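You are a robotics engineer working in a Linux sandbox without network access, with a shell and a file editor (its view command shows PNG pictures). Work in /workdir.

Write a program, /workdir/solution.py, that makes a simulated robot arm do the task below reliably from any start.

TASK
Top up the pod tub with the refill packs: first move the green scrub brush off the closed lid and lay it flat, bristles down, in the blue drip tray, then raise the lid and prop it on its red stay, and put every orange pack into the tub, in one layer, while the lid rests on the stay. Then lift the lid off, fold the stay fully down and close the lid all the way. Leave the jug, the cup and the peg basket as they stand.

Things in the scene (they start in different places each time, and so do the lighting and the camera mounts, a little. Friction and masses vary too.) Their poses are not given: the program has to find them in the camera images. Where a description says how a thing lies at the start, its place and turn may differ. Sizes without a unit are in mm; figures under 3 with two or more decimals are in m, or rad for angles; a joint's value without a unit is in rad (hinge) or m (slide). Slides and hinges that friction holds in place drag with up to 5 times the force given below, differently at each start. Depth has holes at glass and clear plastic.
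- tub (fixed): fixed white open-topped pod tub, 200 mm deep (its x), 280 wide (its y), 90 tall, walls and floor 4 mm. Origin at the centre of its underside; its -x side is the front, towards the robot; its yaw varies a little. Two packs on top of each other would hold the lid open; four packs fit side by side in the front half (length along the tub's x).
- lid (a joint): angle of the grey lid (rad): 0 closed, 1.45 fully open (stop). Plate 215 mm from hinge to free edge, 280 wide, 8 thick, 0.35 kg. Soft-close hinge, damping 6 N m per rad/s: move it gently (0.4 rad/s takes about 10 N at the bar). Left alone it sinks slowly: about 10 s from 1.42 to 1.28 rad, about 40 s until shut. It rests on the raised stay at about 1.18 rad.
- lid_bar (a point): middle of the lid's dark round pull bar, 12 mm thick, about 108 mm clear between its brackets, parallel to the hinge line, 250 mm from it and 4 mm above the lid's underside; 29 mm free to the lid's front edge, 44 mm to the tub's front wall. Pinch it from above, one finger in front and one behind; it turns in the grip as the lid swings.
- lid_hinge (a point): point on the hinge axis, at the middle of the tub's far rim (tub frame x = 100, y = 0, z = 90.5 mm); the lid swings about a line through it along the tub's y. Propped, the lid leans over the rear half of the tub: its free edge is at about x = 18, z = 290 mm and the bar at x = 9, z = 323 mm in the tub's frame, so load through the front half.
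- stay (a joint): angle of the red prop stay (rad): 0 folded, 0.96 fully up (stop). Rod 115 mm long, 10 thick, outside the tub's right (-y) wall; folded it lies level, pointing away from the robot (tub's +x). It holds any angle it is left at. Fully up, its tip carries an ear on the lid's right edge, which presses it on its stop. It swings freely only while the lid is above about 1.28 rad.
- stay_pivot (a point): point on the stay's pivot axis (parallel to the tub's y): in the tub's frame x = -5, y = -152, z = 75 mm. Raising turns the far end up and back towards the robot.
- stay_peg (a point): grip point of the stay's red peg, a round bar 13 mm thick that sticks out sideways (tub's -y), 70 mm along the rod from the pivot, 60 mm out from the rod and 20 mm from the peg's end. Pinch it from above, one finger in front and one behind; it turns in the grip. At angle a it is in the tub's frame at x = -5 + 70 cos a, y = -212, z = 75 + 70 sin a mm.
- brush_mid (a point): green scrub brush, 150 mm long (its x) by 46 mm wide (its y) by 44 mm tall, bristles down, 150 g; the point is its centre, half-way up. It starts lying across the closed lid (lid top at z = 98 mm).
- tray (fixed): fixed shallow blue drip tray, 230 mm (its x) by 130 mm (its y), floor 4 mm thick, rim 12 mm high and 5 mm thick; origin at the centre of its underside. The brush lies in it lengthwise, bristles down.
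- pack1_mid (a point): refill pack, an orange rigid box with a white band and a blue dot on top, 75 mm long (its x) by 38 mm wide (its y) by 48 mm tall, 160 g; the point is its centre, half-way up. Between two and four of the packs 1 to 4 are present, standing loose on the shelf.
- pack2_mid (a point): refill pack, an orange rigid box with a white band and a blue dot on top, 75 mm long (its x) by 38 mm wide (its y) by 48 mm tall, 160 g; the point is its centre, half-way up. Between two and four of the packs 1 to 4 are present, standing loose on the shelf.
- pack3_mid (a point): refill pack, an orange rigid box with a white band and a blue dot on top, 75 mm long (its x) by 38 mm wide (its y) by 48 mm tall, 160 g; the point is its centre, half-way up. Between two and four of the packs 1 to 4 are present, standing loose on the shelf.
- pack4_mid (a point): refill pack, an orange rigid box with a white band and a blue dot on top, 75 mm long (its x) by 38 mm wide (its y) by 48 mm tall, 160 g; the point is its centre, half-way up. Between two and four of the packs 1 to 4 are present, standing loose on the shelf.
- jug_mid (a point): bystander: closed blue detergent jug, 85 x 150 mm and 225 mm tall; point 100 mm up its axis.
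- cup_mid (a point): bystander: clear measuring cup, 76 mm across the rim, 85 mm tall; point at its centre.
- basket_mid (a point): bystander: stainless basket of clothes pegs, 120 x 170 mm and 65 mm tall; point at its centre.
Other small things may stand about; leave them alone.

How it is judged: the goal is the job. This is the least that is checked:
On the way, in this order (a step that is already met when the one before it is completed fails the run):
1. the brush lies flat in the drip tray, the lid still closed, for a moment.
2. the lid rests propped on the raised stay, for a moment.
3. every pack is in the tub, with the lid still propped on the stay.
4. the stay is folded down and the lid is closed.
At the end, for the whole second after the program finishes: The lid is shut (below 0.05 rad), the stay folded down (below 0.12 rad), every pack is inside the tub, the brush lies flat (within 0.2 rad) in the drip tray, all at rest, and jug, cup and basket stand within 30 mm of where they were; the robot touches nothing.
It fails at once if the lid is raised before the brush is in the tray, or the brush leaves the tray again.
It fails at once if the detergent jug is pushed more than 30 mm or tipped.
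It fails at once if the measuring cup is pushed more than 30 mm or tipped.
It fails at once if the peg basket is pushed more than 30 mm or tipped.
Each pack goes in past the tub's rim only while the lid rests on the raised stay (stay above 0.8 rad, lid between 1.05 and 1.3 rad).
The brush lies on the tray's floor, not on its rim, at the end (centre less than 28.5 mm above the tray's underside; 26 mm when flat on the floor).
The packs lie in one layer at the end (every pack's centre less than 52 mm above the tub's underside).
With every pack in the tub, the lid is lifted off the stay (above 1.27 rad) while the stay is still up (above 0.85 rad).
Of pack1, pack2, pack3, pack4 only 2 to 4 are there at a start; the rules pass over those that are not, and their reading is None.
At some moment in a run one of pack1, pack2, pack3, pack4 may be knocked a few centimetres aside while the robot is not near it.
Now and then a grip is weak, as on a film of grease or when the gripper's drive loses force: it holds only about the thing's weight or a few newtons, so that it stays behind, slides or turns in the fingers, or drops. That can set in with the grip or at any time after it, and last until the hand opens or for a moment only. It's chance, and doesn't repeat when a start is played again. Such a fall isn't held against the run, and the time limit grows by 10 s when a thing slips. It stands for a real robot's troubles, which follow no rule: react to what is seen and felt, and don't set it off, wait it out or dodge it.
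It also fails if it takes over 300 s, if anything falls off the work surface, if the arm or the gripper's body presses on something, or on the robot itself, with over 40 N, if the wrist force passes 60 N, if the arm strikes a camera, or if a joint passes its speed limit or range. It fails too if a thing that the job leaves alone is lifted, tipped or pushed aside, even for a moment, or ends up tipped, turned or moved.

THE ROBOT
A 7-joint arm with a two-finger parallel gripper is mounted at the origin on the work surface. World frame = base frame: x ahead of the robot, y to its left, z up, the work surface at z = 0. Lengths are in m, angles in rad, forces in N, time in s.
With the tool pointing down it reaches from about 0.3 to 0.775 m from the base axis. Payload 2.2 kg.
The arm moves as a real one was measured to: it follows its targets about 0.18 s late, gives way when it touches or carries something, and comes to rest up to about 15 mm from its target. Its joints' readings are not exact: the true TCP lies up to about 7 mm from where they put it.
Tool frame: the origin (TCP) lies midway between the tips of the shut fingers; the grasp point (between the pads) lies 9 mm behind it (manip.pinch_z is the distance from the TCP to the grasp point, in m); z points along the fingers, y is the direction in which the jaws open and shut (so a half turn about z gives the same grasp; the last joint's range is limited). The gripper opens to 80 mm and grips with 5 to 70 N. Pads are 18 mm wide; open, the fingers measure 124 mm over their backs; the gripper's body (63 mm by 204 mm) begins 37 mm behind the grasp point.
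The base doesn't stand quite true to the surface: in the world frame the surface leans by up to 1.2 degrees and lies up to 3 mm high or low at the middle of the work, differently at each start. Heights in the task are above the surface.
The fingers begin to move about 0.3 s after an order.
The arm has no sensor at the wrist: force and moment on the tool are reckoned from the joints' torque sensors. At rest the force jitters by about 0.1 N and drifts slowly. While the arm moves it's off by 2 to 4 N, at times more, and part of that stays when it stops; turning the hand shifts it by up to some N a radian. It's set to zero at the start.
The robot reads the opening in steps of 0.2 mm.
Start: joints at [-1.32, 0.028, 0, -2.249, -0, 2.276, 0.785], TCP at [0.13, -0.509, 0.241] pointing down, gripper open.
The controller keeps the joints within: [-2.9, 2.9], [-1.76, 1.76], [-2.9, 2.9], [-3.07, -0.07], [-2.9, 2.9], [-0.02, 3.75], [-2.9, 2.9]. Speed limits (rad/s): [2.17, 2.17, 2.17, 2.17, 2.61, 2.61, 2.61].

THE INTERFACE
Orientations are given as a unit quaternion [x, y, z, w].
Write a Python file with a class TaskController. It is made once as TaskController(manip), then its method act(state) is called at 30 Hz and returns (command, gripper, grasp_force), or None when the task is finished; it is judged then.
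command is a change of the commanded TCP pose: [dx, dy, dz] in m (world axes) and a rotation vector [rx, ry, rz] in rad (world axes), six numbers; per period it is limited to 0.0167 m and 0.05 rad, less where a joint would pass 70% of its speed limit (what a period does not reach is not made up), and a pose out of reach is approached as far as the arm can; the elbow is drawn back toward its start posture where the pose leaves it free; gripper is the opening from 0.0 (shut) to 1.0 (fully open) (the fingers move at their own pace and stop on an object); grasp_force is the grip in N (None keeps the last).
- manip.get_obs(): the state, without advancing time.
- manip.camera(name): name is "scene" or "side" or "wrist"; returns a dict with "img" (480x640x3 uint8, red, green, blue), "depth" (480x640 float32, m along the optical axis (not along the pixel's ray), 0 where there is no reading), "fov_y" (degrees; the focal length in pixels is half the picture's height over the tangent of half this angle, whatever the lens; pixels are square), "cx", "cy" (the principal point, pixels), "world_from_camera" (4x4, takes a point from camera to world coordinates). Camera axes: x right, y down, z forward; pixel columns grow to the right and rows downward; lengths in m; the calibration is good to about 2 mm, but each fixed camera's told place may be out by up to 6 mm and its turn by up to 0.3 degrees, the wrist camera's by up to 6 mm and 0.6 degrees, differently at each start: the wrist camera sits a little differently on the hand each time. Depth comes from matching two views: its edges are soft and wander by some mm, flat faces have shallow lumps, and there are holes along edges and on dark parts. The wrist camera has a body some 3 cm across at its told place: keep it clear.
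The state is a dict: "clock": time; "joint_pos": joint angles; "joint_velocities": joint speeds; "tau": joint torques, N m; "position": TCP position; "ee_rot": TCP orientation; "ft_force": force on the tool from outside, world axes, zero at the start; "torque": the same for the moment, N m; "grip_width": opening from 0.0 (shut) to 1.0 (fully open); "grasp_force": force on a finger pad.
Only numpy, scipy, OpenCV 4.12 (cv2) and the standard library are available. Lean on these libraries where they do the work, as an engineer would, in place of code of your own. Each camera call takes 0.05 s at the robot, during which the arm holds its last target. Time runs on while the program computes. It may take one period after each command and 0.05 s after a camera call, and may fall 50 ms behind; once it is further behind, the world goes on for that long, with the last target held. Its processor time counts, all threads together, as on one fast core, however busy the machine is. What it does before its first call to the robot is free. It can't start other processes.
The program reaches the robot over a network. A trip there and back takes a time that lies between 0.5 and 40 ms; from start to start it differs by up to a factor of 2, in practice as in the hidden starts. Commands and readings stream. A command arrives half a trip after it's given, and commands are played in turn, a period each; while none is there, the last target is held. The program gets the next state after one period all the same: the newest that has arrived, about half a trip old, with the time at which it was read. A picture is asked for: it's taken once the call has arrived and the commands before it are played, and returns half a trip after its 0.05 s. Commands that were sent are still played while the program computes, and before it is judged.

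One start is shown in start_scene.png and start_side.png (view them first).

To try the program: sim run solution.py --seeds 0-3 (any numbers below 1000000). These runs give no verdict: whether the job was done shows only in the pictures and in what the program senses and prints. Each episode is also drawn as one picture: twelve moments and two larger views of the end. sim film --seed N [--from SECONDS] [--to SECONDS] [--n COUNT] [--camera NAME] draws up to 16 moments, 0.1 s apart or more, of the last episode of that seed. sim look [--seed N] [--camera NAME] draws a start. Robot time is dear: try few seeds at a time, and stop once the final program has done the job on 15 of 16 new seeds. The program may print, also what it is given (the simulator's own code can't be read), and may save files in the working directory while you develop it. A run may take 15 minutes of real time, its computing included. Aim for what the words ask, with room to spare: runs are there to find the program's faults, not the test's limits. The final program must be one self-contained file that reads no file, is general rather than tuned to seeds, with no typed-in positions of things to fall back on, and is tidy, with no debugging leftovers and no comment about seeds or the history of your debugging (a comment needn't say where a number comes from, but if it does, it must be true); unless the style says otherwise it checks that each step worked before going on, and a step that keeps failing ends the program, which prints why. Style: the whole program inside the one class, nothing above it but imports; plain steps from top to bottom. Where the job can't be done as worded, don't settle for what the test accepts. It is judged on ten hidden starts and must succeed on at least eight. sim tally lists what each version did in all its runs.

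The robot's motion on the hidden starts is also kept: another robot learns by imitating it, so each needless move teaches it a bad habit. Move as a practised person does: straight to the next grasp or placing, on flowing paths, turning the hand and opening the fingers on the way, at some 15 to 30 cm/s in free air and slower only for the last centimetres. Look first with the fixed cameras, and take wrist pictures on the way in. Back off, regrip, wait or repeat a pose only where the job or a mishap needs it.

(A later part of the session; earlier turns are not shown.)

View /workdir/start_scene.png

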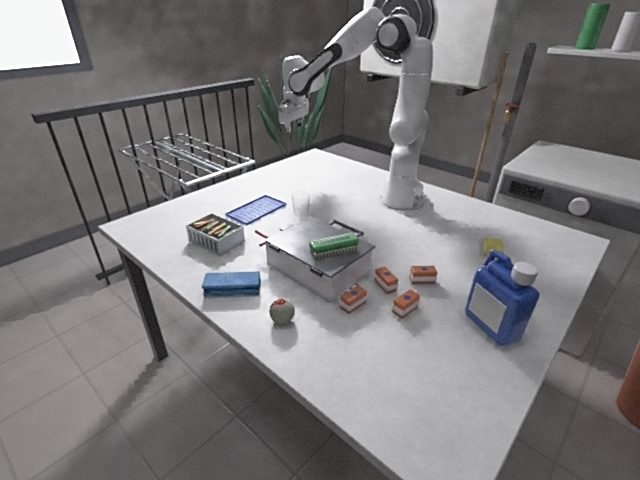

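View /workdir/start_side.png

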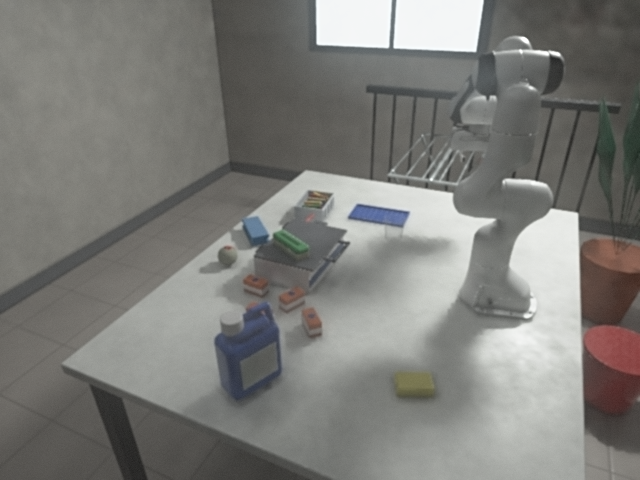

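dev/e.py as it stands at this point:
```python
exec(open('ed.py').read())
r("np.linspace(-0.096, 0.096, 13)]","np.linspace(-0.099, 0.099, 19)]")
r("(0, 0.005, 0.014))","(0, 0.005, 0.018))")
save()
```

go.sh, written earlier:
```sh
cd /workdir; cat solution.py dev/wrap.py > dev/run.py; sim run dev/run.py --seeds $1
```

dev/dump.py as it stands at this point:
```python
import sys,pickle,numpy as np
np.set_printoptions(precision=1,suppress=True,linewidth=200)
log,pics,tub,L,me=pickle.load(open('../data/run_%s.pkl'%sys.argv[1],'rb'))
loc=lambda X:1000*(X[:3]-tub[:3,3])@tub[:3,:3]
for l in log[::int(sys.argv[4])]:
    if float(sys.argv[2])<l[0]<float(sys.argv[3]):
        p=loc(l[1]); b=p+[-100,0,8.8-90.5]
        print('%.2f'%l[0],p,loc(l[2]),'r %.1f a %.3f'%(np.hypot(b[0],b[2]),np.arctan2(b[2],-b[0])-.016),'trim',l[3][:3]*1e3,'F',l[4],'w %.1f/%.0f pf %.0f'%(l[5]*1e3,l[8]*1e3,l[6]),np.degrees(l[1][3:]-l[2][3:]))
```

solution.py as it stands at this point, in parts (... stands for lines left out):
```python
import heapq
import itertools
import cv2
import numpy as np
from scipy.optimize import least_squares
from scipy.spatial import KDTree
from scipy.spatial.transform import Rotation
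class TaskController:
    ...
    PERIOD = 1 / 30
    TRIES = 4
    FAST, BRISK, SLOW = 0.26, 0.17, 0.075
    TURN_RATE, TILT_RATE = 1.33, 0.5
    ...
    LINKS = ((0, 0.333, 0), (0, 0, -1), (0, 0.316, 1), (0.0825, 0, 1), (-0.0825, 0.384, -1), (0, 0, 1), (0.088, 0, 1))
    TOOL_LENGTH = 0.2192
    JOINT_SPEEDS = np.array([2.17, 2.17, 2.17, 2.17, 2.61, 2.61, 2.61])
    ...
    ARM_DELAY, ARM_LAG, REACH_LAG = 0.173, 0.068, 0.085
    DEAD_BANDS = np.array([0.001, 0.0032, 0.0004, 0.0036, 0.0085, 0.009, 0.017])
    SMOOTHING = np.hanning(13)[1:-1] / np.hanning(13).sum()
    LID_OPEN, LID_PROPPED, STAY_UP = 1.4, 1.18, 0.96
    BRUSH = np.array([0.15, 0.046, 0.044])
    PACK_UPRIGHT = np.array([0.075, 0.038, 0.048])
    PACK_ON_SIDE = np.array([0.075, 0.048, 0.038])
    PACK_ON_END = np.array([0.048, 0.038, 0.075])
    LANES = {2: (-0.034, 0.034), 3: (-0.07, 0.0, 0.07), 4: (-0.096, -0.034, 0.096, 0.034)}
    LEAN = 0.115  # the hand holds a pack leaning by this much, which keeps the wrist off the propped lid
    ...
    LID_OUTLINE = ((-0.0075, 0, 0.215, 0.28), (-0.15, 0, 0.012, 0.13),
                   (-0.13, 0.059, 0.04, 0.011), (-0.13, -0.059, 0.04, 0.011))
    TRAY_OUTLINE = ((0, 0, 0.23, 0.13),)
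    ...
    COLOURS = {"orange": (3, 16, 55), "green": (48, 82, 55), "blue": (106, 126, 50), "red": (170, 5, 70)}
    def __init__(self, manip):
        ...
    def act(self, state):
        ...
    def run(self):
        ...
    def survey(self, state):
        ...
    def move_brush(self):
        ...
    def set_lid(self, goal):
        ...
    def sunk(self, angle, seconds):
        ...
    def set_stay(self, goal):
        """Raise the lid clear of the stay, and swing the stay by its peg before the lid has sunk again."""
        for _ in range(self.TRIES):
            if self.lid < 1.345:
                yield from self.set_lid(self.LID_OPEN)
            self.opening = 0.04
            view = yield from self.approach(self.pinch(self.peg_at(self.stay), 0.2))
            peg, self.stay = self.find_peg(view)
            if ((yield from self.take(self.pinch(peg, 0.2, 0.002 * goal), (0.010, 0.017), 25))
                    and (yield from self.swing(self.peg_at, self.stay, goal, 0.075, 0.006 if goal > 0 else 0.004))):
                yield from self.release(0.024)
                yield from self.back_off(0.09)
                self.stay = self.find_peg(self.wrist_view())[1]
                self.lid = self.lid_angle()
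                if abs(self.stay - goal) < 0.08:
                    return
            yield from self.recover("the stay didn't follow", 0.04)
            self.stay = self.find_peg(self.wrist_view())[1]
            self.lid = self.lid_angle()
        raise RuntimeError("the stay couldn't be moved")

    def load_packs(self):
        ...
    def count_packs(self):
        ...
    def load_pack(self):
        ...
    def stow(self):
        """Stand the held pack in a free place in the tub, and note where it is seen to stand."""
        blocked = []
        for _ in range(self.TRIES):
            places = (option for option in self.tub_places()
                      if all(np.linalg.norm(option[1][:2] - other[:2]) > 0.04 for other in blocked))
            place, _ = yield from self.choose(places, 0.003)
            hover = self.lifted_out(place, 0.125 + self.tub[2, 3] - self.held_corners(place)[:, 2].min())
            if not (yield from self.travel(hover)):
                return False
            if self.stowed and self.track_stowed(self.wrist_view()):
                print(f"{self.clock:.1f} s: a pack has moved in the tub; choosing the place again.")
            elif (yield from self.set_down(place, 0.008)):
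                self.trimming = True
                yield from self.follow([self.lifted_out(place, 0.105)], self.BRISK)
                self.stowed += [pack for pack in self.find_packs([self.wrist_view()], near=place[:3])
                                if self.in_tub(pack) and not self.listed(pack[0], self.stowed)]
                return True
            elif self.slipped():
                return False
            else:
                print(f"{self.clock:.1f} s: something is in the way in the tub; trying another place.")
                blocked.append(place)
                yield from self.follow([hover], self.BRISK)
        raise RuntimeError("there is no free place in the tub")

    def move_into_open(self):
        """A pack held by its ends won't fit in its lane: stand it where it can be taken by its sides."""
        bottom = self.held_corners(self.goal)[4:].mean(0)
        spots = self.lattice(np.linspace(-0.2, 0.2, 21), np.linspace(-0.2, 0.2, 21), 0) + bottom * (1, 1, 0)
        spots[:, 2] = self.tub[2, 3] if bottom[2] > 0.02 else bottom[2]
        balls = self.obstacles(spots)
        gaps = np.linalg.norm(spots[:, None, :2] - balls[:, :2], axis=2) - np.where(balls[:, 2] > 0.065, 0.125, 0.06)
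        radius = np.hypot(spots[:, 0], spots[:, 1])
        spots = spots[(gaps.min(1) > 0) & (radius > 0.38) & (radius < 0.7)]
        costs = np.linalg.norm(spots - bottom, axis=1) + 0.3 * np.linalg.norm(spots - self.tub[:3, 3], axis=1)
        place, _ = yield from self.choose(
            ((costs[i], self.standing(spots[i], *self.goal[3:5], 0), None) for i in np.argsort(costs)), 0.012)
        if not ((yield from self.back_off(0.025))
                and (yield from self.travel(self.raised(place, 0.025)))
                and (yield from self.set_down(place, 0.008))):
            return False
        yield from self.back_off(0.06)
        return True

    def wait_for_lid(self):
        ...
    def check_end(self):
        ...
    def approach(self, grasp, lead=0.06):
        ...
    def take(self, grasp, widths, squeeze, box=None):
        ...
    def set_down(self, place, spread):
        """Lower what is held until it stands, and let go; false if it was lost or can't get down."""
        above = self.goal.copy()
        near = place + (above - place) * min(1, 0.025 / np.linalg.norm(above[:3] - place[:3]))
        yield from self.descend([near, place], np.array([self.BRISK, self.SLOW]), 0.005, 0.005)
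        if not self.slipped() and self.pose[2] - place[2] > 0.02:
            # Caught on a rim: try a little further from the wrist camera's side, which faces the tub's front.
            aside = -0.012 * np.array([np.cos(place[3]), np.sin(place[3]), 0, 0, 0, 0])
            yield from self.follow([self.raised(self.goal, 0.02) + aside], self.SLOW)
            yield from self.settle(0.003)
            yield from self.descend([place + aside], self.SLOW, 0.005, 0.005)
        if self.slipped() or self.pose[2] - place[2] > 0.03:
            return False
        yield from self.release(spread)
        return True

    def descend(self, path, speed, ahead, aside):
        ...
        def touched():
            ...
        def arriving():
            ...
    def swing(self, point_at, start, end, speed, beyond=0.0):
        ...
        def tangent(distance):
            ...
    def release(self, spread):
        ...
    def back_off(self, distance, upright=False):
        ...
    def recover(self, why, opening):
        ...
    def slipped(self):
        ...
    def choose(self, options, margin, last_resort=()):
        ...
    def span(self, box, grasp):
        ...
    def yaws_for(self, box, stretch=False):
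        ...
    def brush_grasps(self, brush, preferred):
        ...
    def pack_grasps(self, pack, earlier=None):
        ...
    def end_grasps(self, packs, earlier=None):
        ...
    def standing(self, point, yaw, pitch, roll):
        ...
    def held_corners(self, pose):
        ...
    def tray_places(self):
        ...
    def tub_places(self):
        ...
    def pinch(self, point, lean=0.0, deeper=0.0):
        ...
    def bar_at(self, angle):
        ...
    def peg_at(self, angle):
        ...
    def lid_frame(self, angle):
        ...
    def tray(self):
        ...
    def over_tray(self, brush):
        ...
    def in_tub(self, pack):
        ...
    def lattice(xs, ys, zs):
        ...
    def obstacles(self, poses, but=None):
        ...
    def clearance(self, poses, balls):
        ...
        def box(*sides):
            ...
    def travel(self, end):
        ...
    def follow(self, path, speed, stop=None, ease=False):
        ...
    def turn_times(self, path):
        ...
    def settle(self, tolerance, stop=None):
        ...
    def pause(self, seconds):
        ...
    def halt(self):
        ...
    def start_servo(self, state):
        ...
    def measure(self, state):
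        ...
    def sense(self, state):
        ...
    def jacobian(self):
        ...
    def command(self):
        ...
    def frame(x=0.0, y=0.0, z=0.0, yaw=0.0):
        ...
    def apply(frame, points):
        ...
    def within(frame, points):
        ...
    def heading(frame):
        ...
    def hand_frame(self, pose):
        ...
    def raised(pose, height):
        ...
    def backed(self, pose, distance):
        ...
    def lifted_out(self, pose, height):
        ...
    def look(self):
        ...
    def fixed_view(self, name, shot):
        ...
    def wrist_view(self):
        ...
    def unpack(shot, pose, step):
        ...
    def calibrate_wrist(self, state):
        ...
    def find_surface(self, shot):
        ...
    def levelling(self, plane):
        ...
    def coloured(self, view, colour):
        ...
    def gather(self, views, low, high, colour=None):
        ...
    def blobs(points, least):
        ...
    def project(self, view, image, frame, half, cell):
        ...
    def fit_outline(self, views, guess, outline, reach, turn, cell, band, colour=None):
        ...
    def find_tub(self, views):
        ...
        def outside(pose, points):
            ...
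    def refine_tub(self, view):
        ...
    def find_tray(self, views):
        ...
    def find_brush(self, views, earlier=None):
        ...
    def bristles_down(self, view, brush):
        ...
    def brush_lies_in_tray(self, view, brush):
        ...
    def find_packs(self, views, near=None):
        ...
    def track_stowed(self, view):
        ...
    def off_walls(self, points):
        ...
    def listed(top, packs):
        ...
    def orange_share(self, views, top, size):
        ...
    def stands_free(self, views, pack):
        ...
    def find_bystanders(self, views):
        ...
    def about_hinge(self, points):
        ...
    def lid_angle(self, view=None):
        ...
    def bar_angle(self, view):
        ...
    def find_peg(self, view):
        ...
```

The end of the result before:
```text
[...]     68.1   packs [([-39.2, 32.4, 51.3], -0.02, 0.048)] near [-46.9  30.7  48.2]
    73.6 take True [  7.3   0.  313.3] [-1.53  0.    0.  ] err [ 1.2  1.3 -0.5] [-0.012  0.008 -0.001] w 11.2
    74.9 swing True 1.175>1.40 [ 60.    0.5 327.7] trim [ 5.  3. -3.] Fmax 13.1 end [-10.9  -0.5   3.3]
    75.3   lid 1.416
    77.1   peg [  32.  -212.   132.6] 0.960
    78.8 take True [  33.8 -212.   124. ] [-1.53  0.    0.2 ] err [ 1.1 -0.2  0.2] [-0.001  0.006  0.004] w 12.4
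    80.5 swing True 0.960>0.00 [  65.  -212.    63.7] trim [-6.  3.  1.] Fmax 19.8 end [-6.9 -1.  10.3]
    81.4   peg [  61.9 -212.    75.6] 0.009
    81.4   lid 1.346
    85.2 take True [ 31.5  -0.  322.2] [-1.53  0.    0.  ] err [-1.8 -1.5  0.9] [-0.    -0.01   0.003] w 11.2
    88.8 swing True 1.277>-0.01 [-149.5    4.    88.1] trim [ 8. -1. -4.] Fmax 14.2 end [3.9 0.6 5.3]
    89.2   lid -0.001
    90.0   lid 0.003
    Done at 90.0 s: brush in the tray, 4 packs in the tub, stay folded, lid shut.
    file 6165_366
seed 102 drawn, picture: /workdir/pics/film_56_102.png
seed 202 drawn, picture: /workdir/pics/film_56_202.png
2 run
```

```bash
cd /workdir/dev; python3 dump.py 6165_366 4.8 6.6 2; cat > t8.py <<'E'
import sys; sys.path.insert(0,'..')
import pickle,numpy as np,cv2
np.set_printoptions(precision=1,suppress=True,linewidth=200)
from solution import TaskController as T
p=T(None); o=[]
for f in ('6165_366','6032_-619'):
  log,pics,tub,L,me=pickle.load(open('../data/run_%s.pkl'%f,'rb'))
  for t,n,v,tb in pics:
    p.tub=tb
    if n=='stow' and np.nanmax(v['points'][...,2])<.1:
        P=p.within(tb,v['points']); m=p.coloured(v,'orange')
        a=cv2.cvtColor(np.ascontiguousarray(v['hsv']),cv2.COLOR_HSV2BGR)
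        sel=m&(P[...,2]>.036)&(P[...,2]<.095); a[sel]=(0,255,255); cv2.putText(a,'%.1f %d'%(t,sel.sum()),(3,14),0,.5,(0,0,255)); o.append(a)
        print(t,p.within(tb,v['pose'][:3,3])*1e3)
while len(o)%4: o.append(o[0]*0)
cv2.imwrite('w.png',np.vstack([np.hstack(o[i:i+4]) for i in range(0,len(o),4)]))
E
python3 t8.py
```

View /workdir/dev/w.png

```text
4.81 [-20.1  28.8 122.6] [-19.2  27.7 122. ] r 126.9 a 0.312 trim [-5.8  0.2  0.5] F [-1.4  2.4 -0.8] w 72.0/0 pf 0 [-0.6 -0.2 -0.4]
4.88 [-20.   28.7 119.8] [-19.2  27.7 122. ] r 125.9 a 0.292 trim [-6.   0.3 -0.2] F [-2.4  3.1 -0.9] w 72.0/0 pf 0 [-0.6 -0.2 -0.4]
4.94 [-19.8  28.4 118.6] [-19.2  27.7 122. ] r 125.4 a 0.283 trim [-6.   0.4 -0.9] F [-1.7  2.3 -0.8] w 72.0/0 pf 0 [-0.6 -0.4 -0.4]
5.01 [-19.4  27.9 118.5] [-19.2  27.7 122. ] r 125.0 a 0.283 trim [-6.   0.3 -1.5] F [-1.1  1.9 -0.7] w 72.0/0 pf 0 [-0.6 -0.5 -0.4]
5.08 [-19.   27.5 118.5] [-19.2  27.7 122. ] r 124.6 a 0.284 trim [-5.9  0.2 -2. ] F [-1.6  1.6 -1.7] w 69.4/0 pf 0 [-0.4 -0.6 -0.4]
5.14 [-18.7  27.1 118.5] [-19.2  27.7 122. ] r 124.3 a 0.285 trim [-5.9  0.2 -2. ] F [-2.9  1.6 -1.3] w 63.5/0 pf 0 [-0.3 -0.7 -0.4]
5.21 [-18.4  27.  118.6] [-19.2  27.7 122. ] r 124.0 a 0.286 trim [-5.9  0.2 -2. ] F [-2.3  0.8 -0.9] w 57.2/0 pf 0 [-0.2 -0.6 -0.3]
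5.28 [-18.2  27.  118.7] [-19.2  27.7 122. ] r 123.8 a 0.287 trim [-5.9  0.2 -2. ] F [-2.8  1.1 -1. ] w 50.7/0 pf 0 [-0.2 -0.6 -0.3]
5.34 [-17.9  26.9 118.7] [-19.2  27.7 122. ] r 123.6 a 0.288 trim [-5.9  0.2 -2. ] F [-3.   0.8 -0.3] w 45.6/0 pf 40 [-0.1 -0.5 -0.3]
5.41 [-17.8  26.9 118.7] [-19.2  27.7 133.6] r 123.4 a 0.288 trim [-5.7  0.1 -2.5] F [-2.9  1.3  0.1] w 45.6/0 pf 40 [-0.1 -0.5 -0.3]
5.47 [-17.6  27.  118.7] [-19.2  27.7 145.3] r 123.2 a 0.289 trim [-5.3 -0.1 -3.4] F [-3.   1.6  0.5] w 45.6/0 pf 40 [-0.1 -0.5 -0.3]
5.54 [-17.4  27.  118.7] [-19.2  27.7 157. ] r 123.0 a 0.289 trim [-4.9 -0.2 -4. ] F [-2.3  1.2 -0.4] w 45.6/0 pf 13 [-0.1 -0.5 -0.2]
5.61 [-17.2  27.1 118.8] [-27.5  12.6 156.3] r 123.0 a 0.290 trim [-4.6 -0.2 -4.4] F [-2.1  1.7 -1. ] w 45.6/0 pf 5 [-2.2 -0.4 -0.2]
5.67 [-17.1  27.4 119.6] [-35.7  -2.5 155.5] r 123.1 a 0.297 trim [-4.3 -0.2 -4.9] F [-2.4  2.8 -1.7] w 45.6/0 pf 5 [-4.3 -0.2 -0.1]
5.74 [-17.1  27.8 122.3] [-44.  -17.6 154.7] r 123.9 a 0.318 trim [-3.9 -0.1 -5.6] F [-2.3  1.1 -1.7] w 45.6/0 pf 5 [-6.2  0.   0. ]
5.81 [-17.2  27.5 127.6] [-52.3 -32.6 153.9] r 125.9 a 0.357 trim [-3.6 -0.1 -6.6] F [-1.6  1.4 -2.9] w 45.6/0 pf 5 [-8.1  0.2  0.1]
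5.88 [-17.4  26.  135.5] [-60.5 -47.7 153.1] r 129.2 a 0.414 trim [-3.2 -0.1 -7.6] F [ 0.2  0.6 -4.4] w 45.6/0 pf 5 [-9.8  0.3  0.1]
5.94 [-17.9  22.4 144.6] [-68.8 -62.8 152.2] r 133.6 a 0.474 trim [-2.3  0.  -8.1] F [-0.9  1.8 -1.6] w 42.4/0 pf 0 [-11.1   0.2   0.3]
6.01 [-19.9  15.6 152.9] [-68.8 -62.8 152.2] r 139.4 a 0.520 trim [-1.6  0.3 -7.9] F [-0.4  2.2 -0.8] w 29.1/70 pf 0 [-9.9 -0.1  0.7]
6.08 [-25.1   4.6 158.6] [-68.8 -62.8 152.2] r 146.9 a 0.535 trim [-1.6  0.3 -7.9] F [-1.   2.4 -0.2] w 16.0/70 pf 0 [-8.4 -0.2  0.7]
6.14 [-33.   -9.9 161.4] [-68.8 -62.8 152.2] r 155.1 a 0.524 trim [-1.6  0.3 -7.9] F [-2.2  2.8 -0.6] w 4.6/70 pf 0 [-6.7 -0.2  0.5]
6.21 [-41.9 -26.3 162.1] [-68.8 -62.8 152.2] r 163.1 a 0.500 trim [-1.6  0.3 -7.9] F [-2.2  1.8 -1. ] w 1.2/70 pf 0 [-5.  -0.1  0.1]
6.28 [-49.6 -42.1 161.7] [-68.8 -62.8 152.2] r 169.6 a 0.475 trim [-1.6  0.3 -7.9] F [-1.5  0.6 -0. ] w 0.5/70 pf 0 [-3.4  0.1 -0.1]
6.34 [-55.2 -54.9 160.8] [-68.8 -62.8 152.2] r 174.2 a 0.455 trim [-1.6  0.3 -7.9] F [-1.8 -1.5  0.4] w 1.2/70 pf 0 [-2.2  0.2 -0.2]
6.41 [-58.4 -63.3 159.9] [-68.8 -62.8 152.2] r 176.6 a 0.442 trim [-1.6  0.3 -7.9] F [-2.8  1.3 -0.3] w 5.8/70 pf 0 [-1.4  0.2 -0.3]
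6.47 [-59.7 -66.9 159.1] [-68.8 -62.8 152.2] r 177.5 a 0.435 trim [-1.6  0.3 -7.9] F [-2.3  0.7 -0.1] w 12.1/70 pf 0 [-0.8  0.2 -0.2]
6.54 [-60.1 -67.2 158.6] [-68.8 -62.8 152.2] r 177.6 a 0.432 trim [-1.6  0.3 -7.9] F [-1.2  1.9 -0.4] w 18.4/70 pf 0 [-0.4  0.3 -0.2]
44.1 [-168.2   68.   264.9]
48.2 [-139.7    5.2  239.1]
49.0 [-155.   -10.1  238.5]
56.9417 [-136.6  166.3  241.5]
65.5833 [-143.1  135.4  258.7]
41.0333 [-139.    79.   266.1]
49.3167 [-121.2  165.8  231.8]
57.65 [-101.1  132.8  233.5]
```

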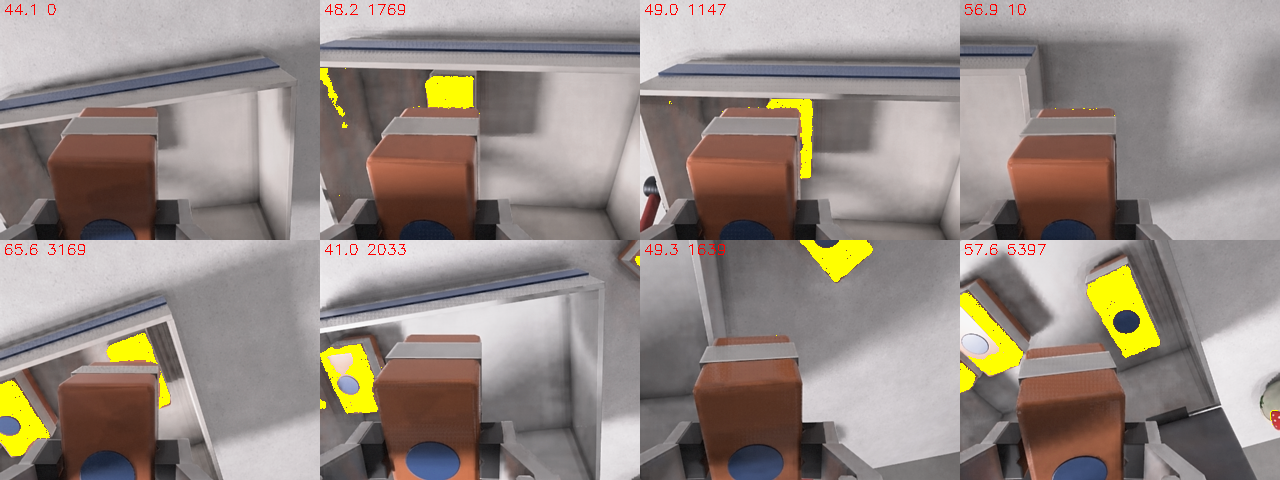

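```bash
cd /workdir/dev && cat > e.py <<'E'
exec(open('ed.py').read())
between('''            hover = self.lifted_out(place, 0.125''','''    def move_into_open''','''            rise = 0.125 + self.tub[2, 3] - self.held_corners(place)[:, 2].min()
            if not ((yield from self.travel(self.lifted_out(place, rise)))
                    and (yield from self.follow([self.lifted_out(place, rise - 0.055)], self.BRISK))):
                return False
            if (self.stowed and self.track_stowed(self.wrist_view())
                    and self.clearance(place[None], self.obstacles(place[None]))[0] < 0.001):
                print(f"{self.clock:.1f} s: a pack has moved in the tub; trying another place.")
            elif (yield from self.set_down(place, 0.008)):
                self.trimming = True
                yield from self.follow([self.lifted_out(place, 0.105)], self.BRISK)
                self.stowed += [pack for pack in self.find_packs([self.wrist_view()], near=place[:3])
                                if self.in_tub(pack) and not self.listed(pack[0], self.stowed)]
                return True
            elif self.slipped():
                return False
            else:
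                print(f"{self.clock:.1f} s: something is in the way in the tub; trying another place.")
                blocked.append(place)
            yield from self.follow([self.lifted_out(place, rise)], self.BRISK)
        raise RuntimeError("there is no free place in the tub")

''')
r('''self.pose[2] - place[2] > 0.02:
            # Caught on a rim: try a little further from the wrist camera's side, which faces the tub's front.''','''self.pose[2] - place[2] > 0.06:
            # Caught on the tub's rim: try a little further from the wrist camera's side, which faces its front.''')
save()
E
python3 e.py; cd ..; sh dev/go.sh 202-203
```

```text
seed 202: ran (84.08 s, 0.25 s of it while the program computed)
  peaks (forces smoothed over 0.04 s; joint_speed as a share of its limit): {'wrist_N': 15.17, 'joint_speed': 0.65}
  printed:
    3.7 tub moved [ 11.1 -12.8   1.3] 0.015
    5.4 take True [-24.7  30.5 122.1] [-1.03  0.    0.  ] err [ 1.4 -0.7 -3.3] [-0.002 -0.009 -0.005] w 45.6
    9.0 set True [-263.6 -420.4   24.8] [0.13 0.   0.  ] err [ 2.3 -1.8  0.3] dF [-2.7 -0.3  1.9]
    11.9 tub moved [-4.9  3.4  0. ] 0.014
    13.4 take True [-150.    -0.    81.5] [-1.52  0.    0.  ] err [ 0.1 -0.1 -0.5] [-0.    -0.003 -0.002] w 11.2
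    17.4 swing True 0.000>1.40 [ 56.9  -6.1 332.5] trim [2. 1. 0.] Fmax 19.5 end [-8.8 -5.8  7.7]
    17.8   lid 1.411
    19.8   peg [  61.9 -212.    76.1] 0.016
    21.4 take True [  64.1 -212.    65.6] [-1.52  0.    0.2 ] err [ 0.4 -0.2 -0.1] [-0.003  0.009  0.   ] w 12.4
    23.1 swing True 0.016>0.96 [  32.7 -212.   128.4] trim [-6.  3.  1.] Fmax 28.4 end [16.9 -4.6 -8.9]
    24.0   peg [  31.5 -212.   132.7] 0.960
    24.0   lid 1.336
    28.1   packs [([7.7, 232.5, 47.9], -1.62, 0.048)] near [  6.3 233.4  47. ]
    29.6 take True [  7.7 232.5  33.9] [1.57 0.12 0.  ] err [2.3 0.9 0.8] [-0.002  0.005 -0.005] w 37.6
    29.6   lid 1.336
    29.6   lid 1.240
    33.7 set True [-35.6 -88.8  41.6] [3.19 0.12 0.21] err [3.5 0.3 1.4] dF [ 0.6  0.6 -0.1]
    34.3   packs [([-32.2, -93.6, 51.4], -0.04, 0.048)] near [-35.6 -88.8  41.6]
    36.2   packs [([-128.7, 237.8, 47.3], -0.61, 0.048)] near [-123.2  235.9   46. ]
    37.8 take True [-128.7  237.8   33.3] [2.58 0.12 0.  ] err [ 1.2  0.7 -0.3] [-0.002  0.002 -0.   ] w 37.6
    37.8   lid 1.183
    39.9   packs [([-39.1, -34.2, 51.2], 0.05, 0.048)] near [-64.5 -35.   50.8]
    39.9 s: a pack has moved in the tub; trying another place.
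    42.5 set True [-42.2 -97.   45.4] [3.19 0.12 0.21] err [3.5 0.9 1.5] dF [-3.1  6.4 -4. ]
    43.2   packs [([-41.0, -102.9, 51.6], -0.05, 0.048)] near [-42.2 -97.   45.4]
    45.9   packs [([-46.4, 385.7, 47.1], 0.76, 0.048)] near [-46.6 385.5  48.7]
    47.5 take True [-46.4 385.7  31.4] [0.8  0.12 0.14] err [1.  2.5 1.1] [-0.003 -0.002  0.003] w 39.0
    47.5   lid 1.182
    51.6 set True [-37.4  85.   40.9] [ 3.19  0.12 -0.21] err [3.1 0.7 2.5] dF [-0.9  0.9  0.3]
    52.2   packs [([-32.8, 97.0, 50.9], 0.04, 0.048)] near [-37.4  85.   40.9]
    54.5   packs [([-177.7, 439.7, 47.8], 1.2, 0.048)] near [-177.7  434.6   48.7]
    56.0 take True [-177.7  439.7   33.8] [ 1.25 -0.18  0.  ] err [0.6 1.7 0.1] [-0.    -0.004  0.001] w 37.6
    56.0   lid 1.185
    60.1 set True [-46.9  30.7  48.4] [ 3.19  0.12 -0.1 ] err [2.9 0.1 3.2] dF [-0.5 -0.5  0.9]
    60.7   packs [([-38.9, 30.8, 51.3], -0.04, 0.048)] near [-46.9  30.7  48.4]
    66.3 take True [  7.1  -0.  313.1] [-1.52  0.    0.  ] err [ 1.2  1.3 -0.7] [-0.012  0.008 -0.001] w 11.2
    67.6 swing True 1.174>1.40 [ 60.1   0.4 327.5] trim [ 4.  6. -3.] Fmax 11.9 end [-8.  -2.9  2.3]
    68.0   lid 1.417
    69.8   peg [  31.7 -212.   132.7] 0.960
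    71.5 take True [  33.5 -212.   124.1] [-1.52  0.    0.2 ] err [ 1.1 -0.1  0.3] [-0.001  0.007  0.005] w 12.4
    73.1 swing True 0.960>0.00 [  64.9 -212.    63. ] trim [-6.  6.  1.] Fmax 16.0 end [-7.1  1.  14.3]
    74.0   peg [  61.5 -212.    75.6] 0.009
    74.0   lid 1.354
    77.8 take True [ 32.4   0.  322.4] [-1.52  0.    0.  ] err [-1.8 -1.1  0.9] [-0.001 -0.007  0.003] w 11.2
    81.4 swing True 1.281>-0.01 [-149.6    4.5   88.7] trim [ 8.  2. -5.] Fmax 16.7 end [5.7 1.4 4.8]
    81.7   lid 0.004
    82.6   lid -0.001
    Done at 82.6 s: brush in the tray, 4 packs in the tub, stay folded, lid shut.
    file 6165_366
seed 203: ran (81.63 s, 0.19 s of it while the program computed)
  peaks (forces smoothed over 0.04 s; joint_speed as a share of its limit): {'wrist_N': 24.97, 'joint_speed': 0.7}
  printed:
    3.3 tub moved [12.4 -2.4  3. ] -0.015
    4.8 take True [  2.1  -7.1 122.1] [-0.01  0.    0.  ] err [ 1.2 -0.9  0.5] [-0.    -0.001 -0.013] w 45.6
    7.8 set True [-125.7 -286.8   28. ] [-0.17  0.    0.  ] err [ 1.9 -1.3  2.6] dF [-3.1  0.7  2.9]
    10.3 tub moved [-10.5   0.    0.9] 0.002
    11.9 take True [-150.    -0.    81.5] [-1.62  0.    0.  ] err [-0.8  0.4 -0.6] [-0.001  0.     0.002] w 11.2
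    15.8 swing True 0.000>1.40 [ 55.9  -5.2 331.5] trim [-3.  0. -0.] Fmax 18.4 end [-9.8 -4.4  2.6]
    16.2   lid 1.393
    18.2   peg [  61.1 -212.    78.4] 0.052
    19.8 take True [  63.2 -212.    67.9] [-1.62  0.    0.2 ] err [ 0.5 -0.3 -0. ] [-0.003  0.008  0.001] w 12.4
    21.5 swing True 0.052>0.96 [  32.3 -212.1  127.7] trim [-6.  3.  1.] Fmax 25.2 end [11.6 -1.9 -9. ]
    22.4   peg [  31.1 -212.   131.6] 0.960
    22.4   lid 1.331
    25.9   packs [([100.3, 247.7, 47.0], 0.86, 0.048)] near [ 97.8 250.2  47.2]
    27.5 take True [100.3 247.7  33. ] [0.82 0.12 0.  ] err [1.2 0.9 0.7] [-0.004 -0.001 -0.001] w 37.6
    27.5   lid 1.331
    27.5   lid 1.265
    28.1   lid 1.252
    28.6   lid 1.244
    29.2   lid 1.236
    33.7 set True [-36.4 -88.8  41.5] [3.09 0.12 0.21] err [3.3 0.3 1.2] dF [ 1.5 -2.2 -0.2]
    34.3   packs [([-31.4, -89.5, 50.3], -0.04, 0.048)] near [-36.4 -88.8  41.5]
    36.4   packs [([-74.9, 315.4, 47.0], -0.84, 0.048)] near [-72.  314.9  48.4]
    38.0 take True [-74.9 315.4  33. ] [2.26 0.12 0.  ] err [1.7 0.5 0.6] [ 0.002  0.005 -0.001] w 37.6
    38.0   lid 1.177
    41.6 set True [-34.1 -30.6  39.9] [3.09 0.12 0.1 ] err [ 3.1 -0.   2.8] dF [-2.5  0.9 -0.4]
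    42.2   packs [([-33.6, -31.2, 50.4], -0.02, 0.048)] near [-34.1 -30.6  39.9]
    44.8   packs [([-201.0, 369.4, 46.5], 1.03, 0.048)] near [-201.7  363.1   45.7]
    46.3 take True [-201.   369.4   32.5] [0.98 0.12 0.  ] err [1.2 1.1 0.5] [ 0.001 -0.001 -0.001] w 37.6
    46.3   lid 1.176
    50.2 set True [-36.5  88.8  41.3] [ 3.09  0.12 -0.21] err [4.8 0.2 2.4] dF [0.9 0.4 3.7]
    50.9   packs [([-29.5, 90.8, 50.5], 0.05, 0.048)] near [-36.5  88.8  41.3]
    52.7   packs [([-282.2, 316.2, 46.6], -1.17, 0.048)] near [-278.9  310.9   47.6]
    54.3 take True [-282.2  316.2   32.6] [1.93 0.12 0.  ] err [ 2.3  2.1 -0.2] [ 0.     0.005 -0.004] w 37.6
    54.3   lid 1.177
    57.9 set True [-36.   30.6  39.2] [ 3.09  0.12 -0.1 ] err [3.5 0.2 1. ] dF [-0.9  2.2  0.1]
    58.6   packs [([-33.4, 31.2, 50.5], 0.02, 0.048)] near [-36.   30.6  39.2]
    64.0 take True [  6.9  -0.  313.1] [-1.62  0.    0.  ] err [0.6 0.4 0.3] [-0.007 -0.001 -0.001] w 11.2
    65.3 swing True 1.173>1.40 [ 59.5  -0.4 328.6] trim [ 8. -3. -2.] Fmax 12.4 end [-9.8 -0.9  0.6]
    65.7   lid 1.407
    67.5   peg [  31.4 -212.   131.9] 0.960
    69.2 take True [  33.2 -212.   123.2] [-1.62  0.    0.2 ] err [ 0.5 -0.2  1. ] [-0.001  0.005  0.004] w 12.4
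    70.8 swing True 0.960>0.00 [  64.4 -211.9   61.6] trim [-1. -0.  1.] Fmax 13.4 end [-0.1  2.4 13.2]
    71.7   peg [  61.2 -212.    74.4] 0.000
    71.7   lid 1.346
    75.3 take True [ 32.8   0.  322.5] [-1.62  0.    0.  ] err [ 0.2 -0.9  1. ] [-0.    -0.008  0.001] w 11.2
    78.9 swing True 1.283>-0.01 [-150.5    4.2   89. ] trim [11. -4. -5.] Fmax 15.9 end [2.5 2.3 6.8]
    79.3   lid 0.009
    80.1   lid 0.003
    Done at 80.1 s: brush in the tray, 4 packs in the tub, stay folded, lid shut.
    file 5836_-267
seed 202 drawn, picture: /workdir/pics/film_58_202.png
seed 203 drawn, picture: /workdir/pics/film_58_203.png
2 run
```

```bash
cd /workdir/dev && cat > e.py <<'E'
exec(open('ed.py').read())
between('''                yield from self.back_off(0.09)
                self.stay''','''        raise RuntimeError("the stay couldn't''','''                yield from self.back_off(0.09)
            else:
                yield from self.recover("the stay didn't follow", 0.04)
            self.stay = self.find_peg(self.wrist_view())[1]
            self.lid = self.lid_angle()
            if abs(self.stay - goal) < 0.08:
                return
''')
save()
E
python3 e.py; cd ..; awk 'length>120{print FNR": "length}' solution.py; sed -n '/def set_stay/,/def load_packs/p' solution.py; sim run solution.py --seeds 204-207
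```

```text
    def set_stay(self, goal):
        """Raise the lid clear of the stay, and swing the stay by its peg before the lid has sunk again."""
        for _ in range(self.TRIES):
            if self.lid < 1.345:
                yield from self.set_lid(self.LID_OPEN)
            self.opening = 0.04
            view = yield from self.approach(self.pinch(self.peg_at(self.stay), 0.2))
            peg, self.stay = self.find_peg(view)
            if ((yield from self.take(self.pinch(peg, 0.2, 0.002 * goal), (0.010, 0.017), 25))
                    and (yield from self.swing(self.peg_at, self.stay, goal, 0.075, 0.006 if goal > 0 else 0.004))):
                yield from self.release(0.024)
                yield from self.back_off(0.09)
            else:
                yield from self.recover("the stay didn't follow", 0.04)
            self.stay = self.find_peg(self.wrist_view())[1]
            self.lid = self.lid_angle()
            if abs(self.stay - goal) < 0.08:
                return
        raise RuntimeError("the stay couldn't be moved")

    def load_packs(self):
seed 204: ran (82.13 s, 0.2 s of it while the program computed)
  peaks (forces smoothed over 0.04 s; joint_speed as a share of its limit): {'wrist_N': 16.05, 'joint_speed': 0.66}
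  printed:
    Done at 80.6 s: brush in the tray, 4 packs in the tub, stay folded, lid shut.
seed 205: ran (65.26 s, 0.2 s of it while the program computed)
  peaks (forces smoothed over 0.04 s; joint_speed as a share of its limit): {'wrist_N': 17.05, 'joint_speed': 0.66}
  printed:
    Done at 63.8 s: brush in the tray, 2 packs in the tub, stay folded, lid shut.
seed 206: ran (69.75 s, 0.46 s of it while the program computed)
  peaks (forces smoothed over 0.04 s; joint_speed as a share of its limit): {'wrist_N': 18.72, 'joint_speed': 0.7}
  printed:
    50.6 s: a pack didn't get into the tub; looking again.
    54.3 s: a pack didn't get into the tub; looking again.
    58.3 s: a pack didn't get into the tub; looking again.
    62.1 s: a pack didn't get into the tub; looking again.
    66.1 s: a pack didn't get into the tub; looking again.
    Stopped at 68.2 s: a pack is out of sight.
seed 207: ran (72.72 s, 0.19 s of it while the program computed)
  peaks (forces smoothed over 0.04 s; joint_speed as a share of its limit): {'wrist_N': 15.55, 'joint_speed': 0.69}
  printed:
    Done at 71.2 s: brush in the tray, 3 packs in the tub, stay folded, lid shut.
seed 204 drawn, picture: /workdir/pics/film_62_204.png
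seed 205 drawn, picture: /workdir/pics/film_62_205.png
seed 206 drawn, picture: /workdir/pics/film_62_206.png
seed 207 drawn, picture: /workdir/pics/film_62_207.png
4 run
```

View /workdir/pics/film_62_206.png

```bash
cd /workdir; sim film --seed 206 --from 46 --to 69 --n 16 --camera wrist; sim film --seed 206 --from 46 --to 69 --n 16 --camera side
```

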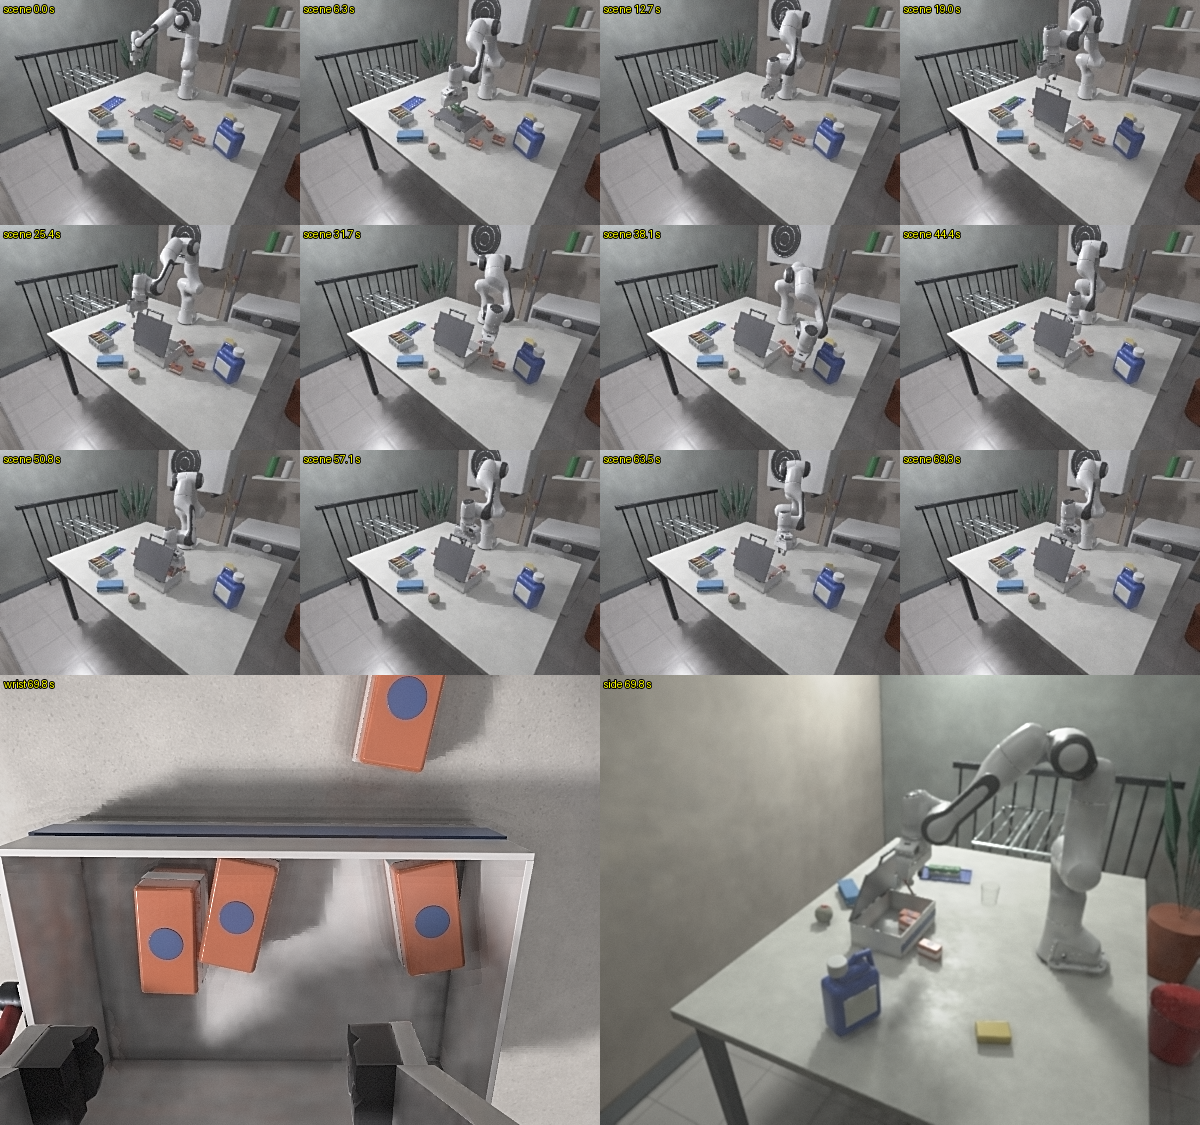

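```text
picture: /workdir/pics/part_6_206.png
picture: /workdir/pics/part_7_206.png
```

View /workdir/pics/part_6_206.png

View /workdir/pics/part_7_206.png

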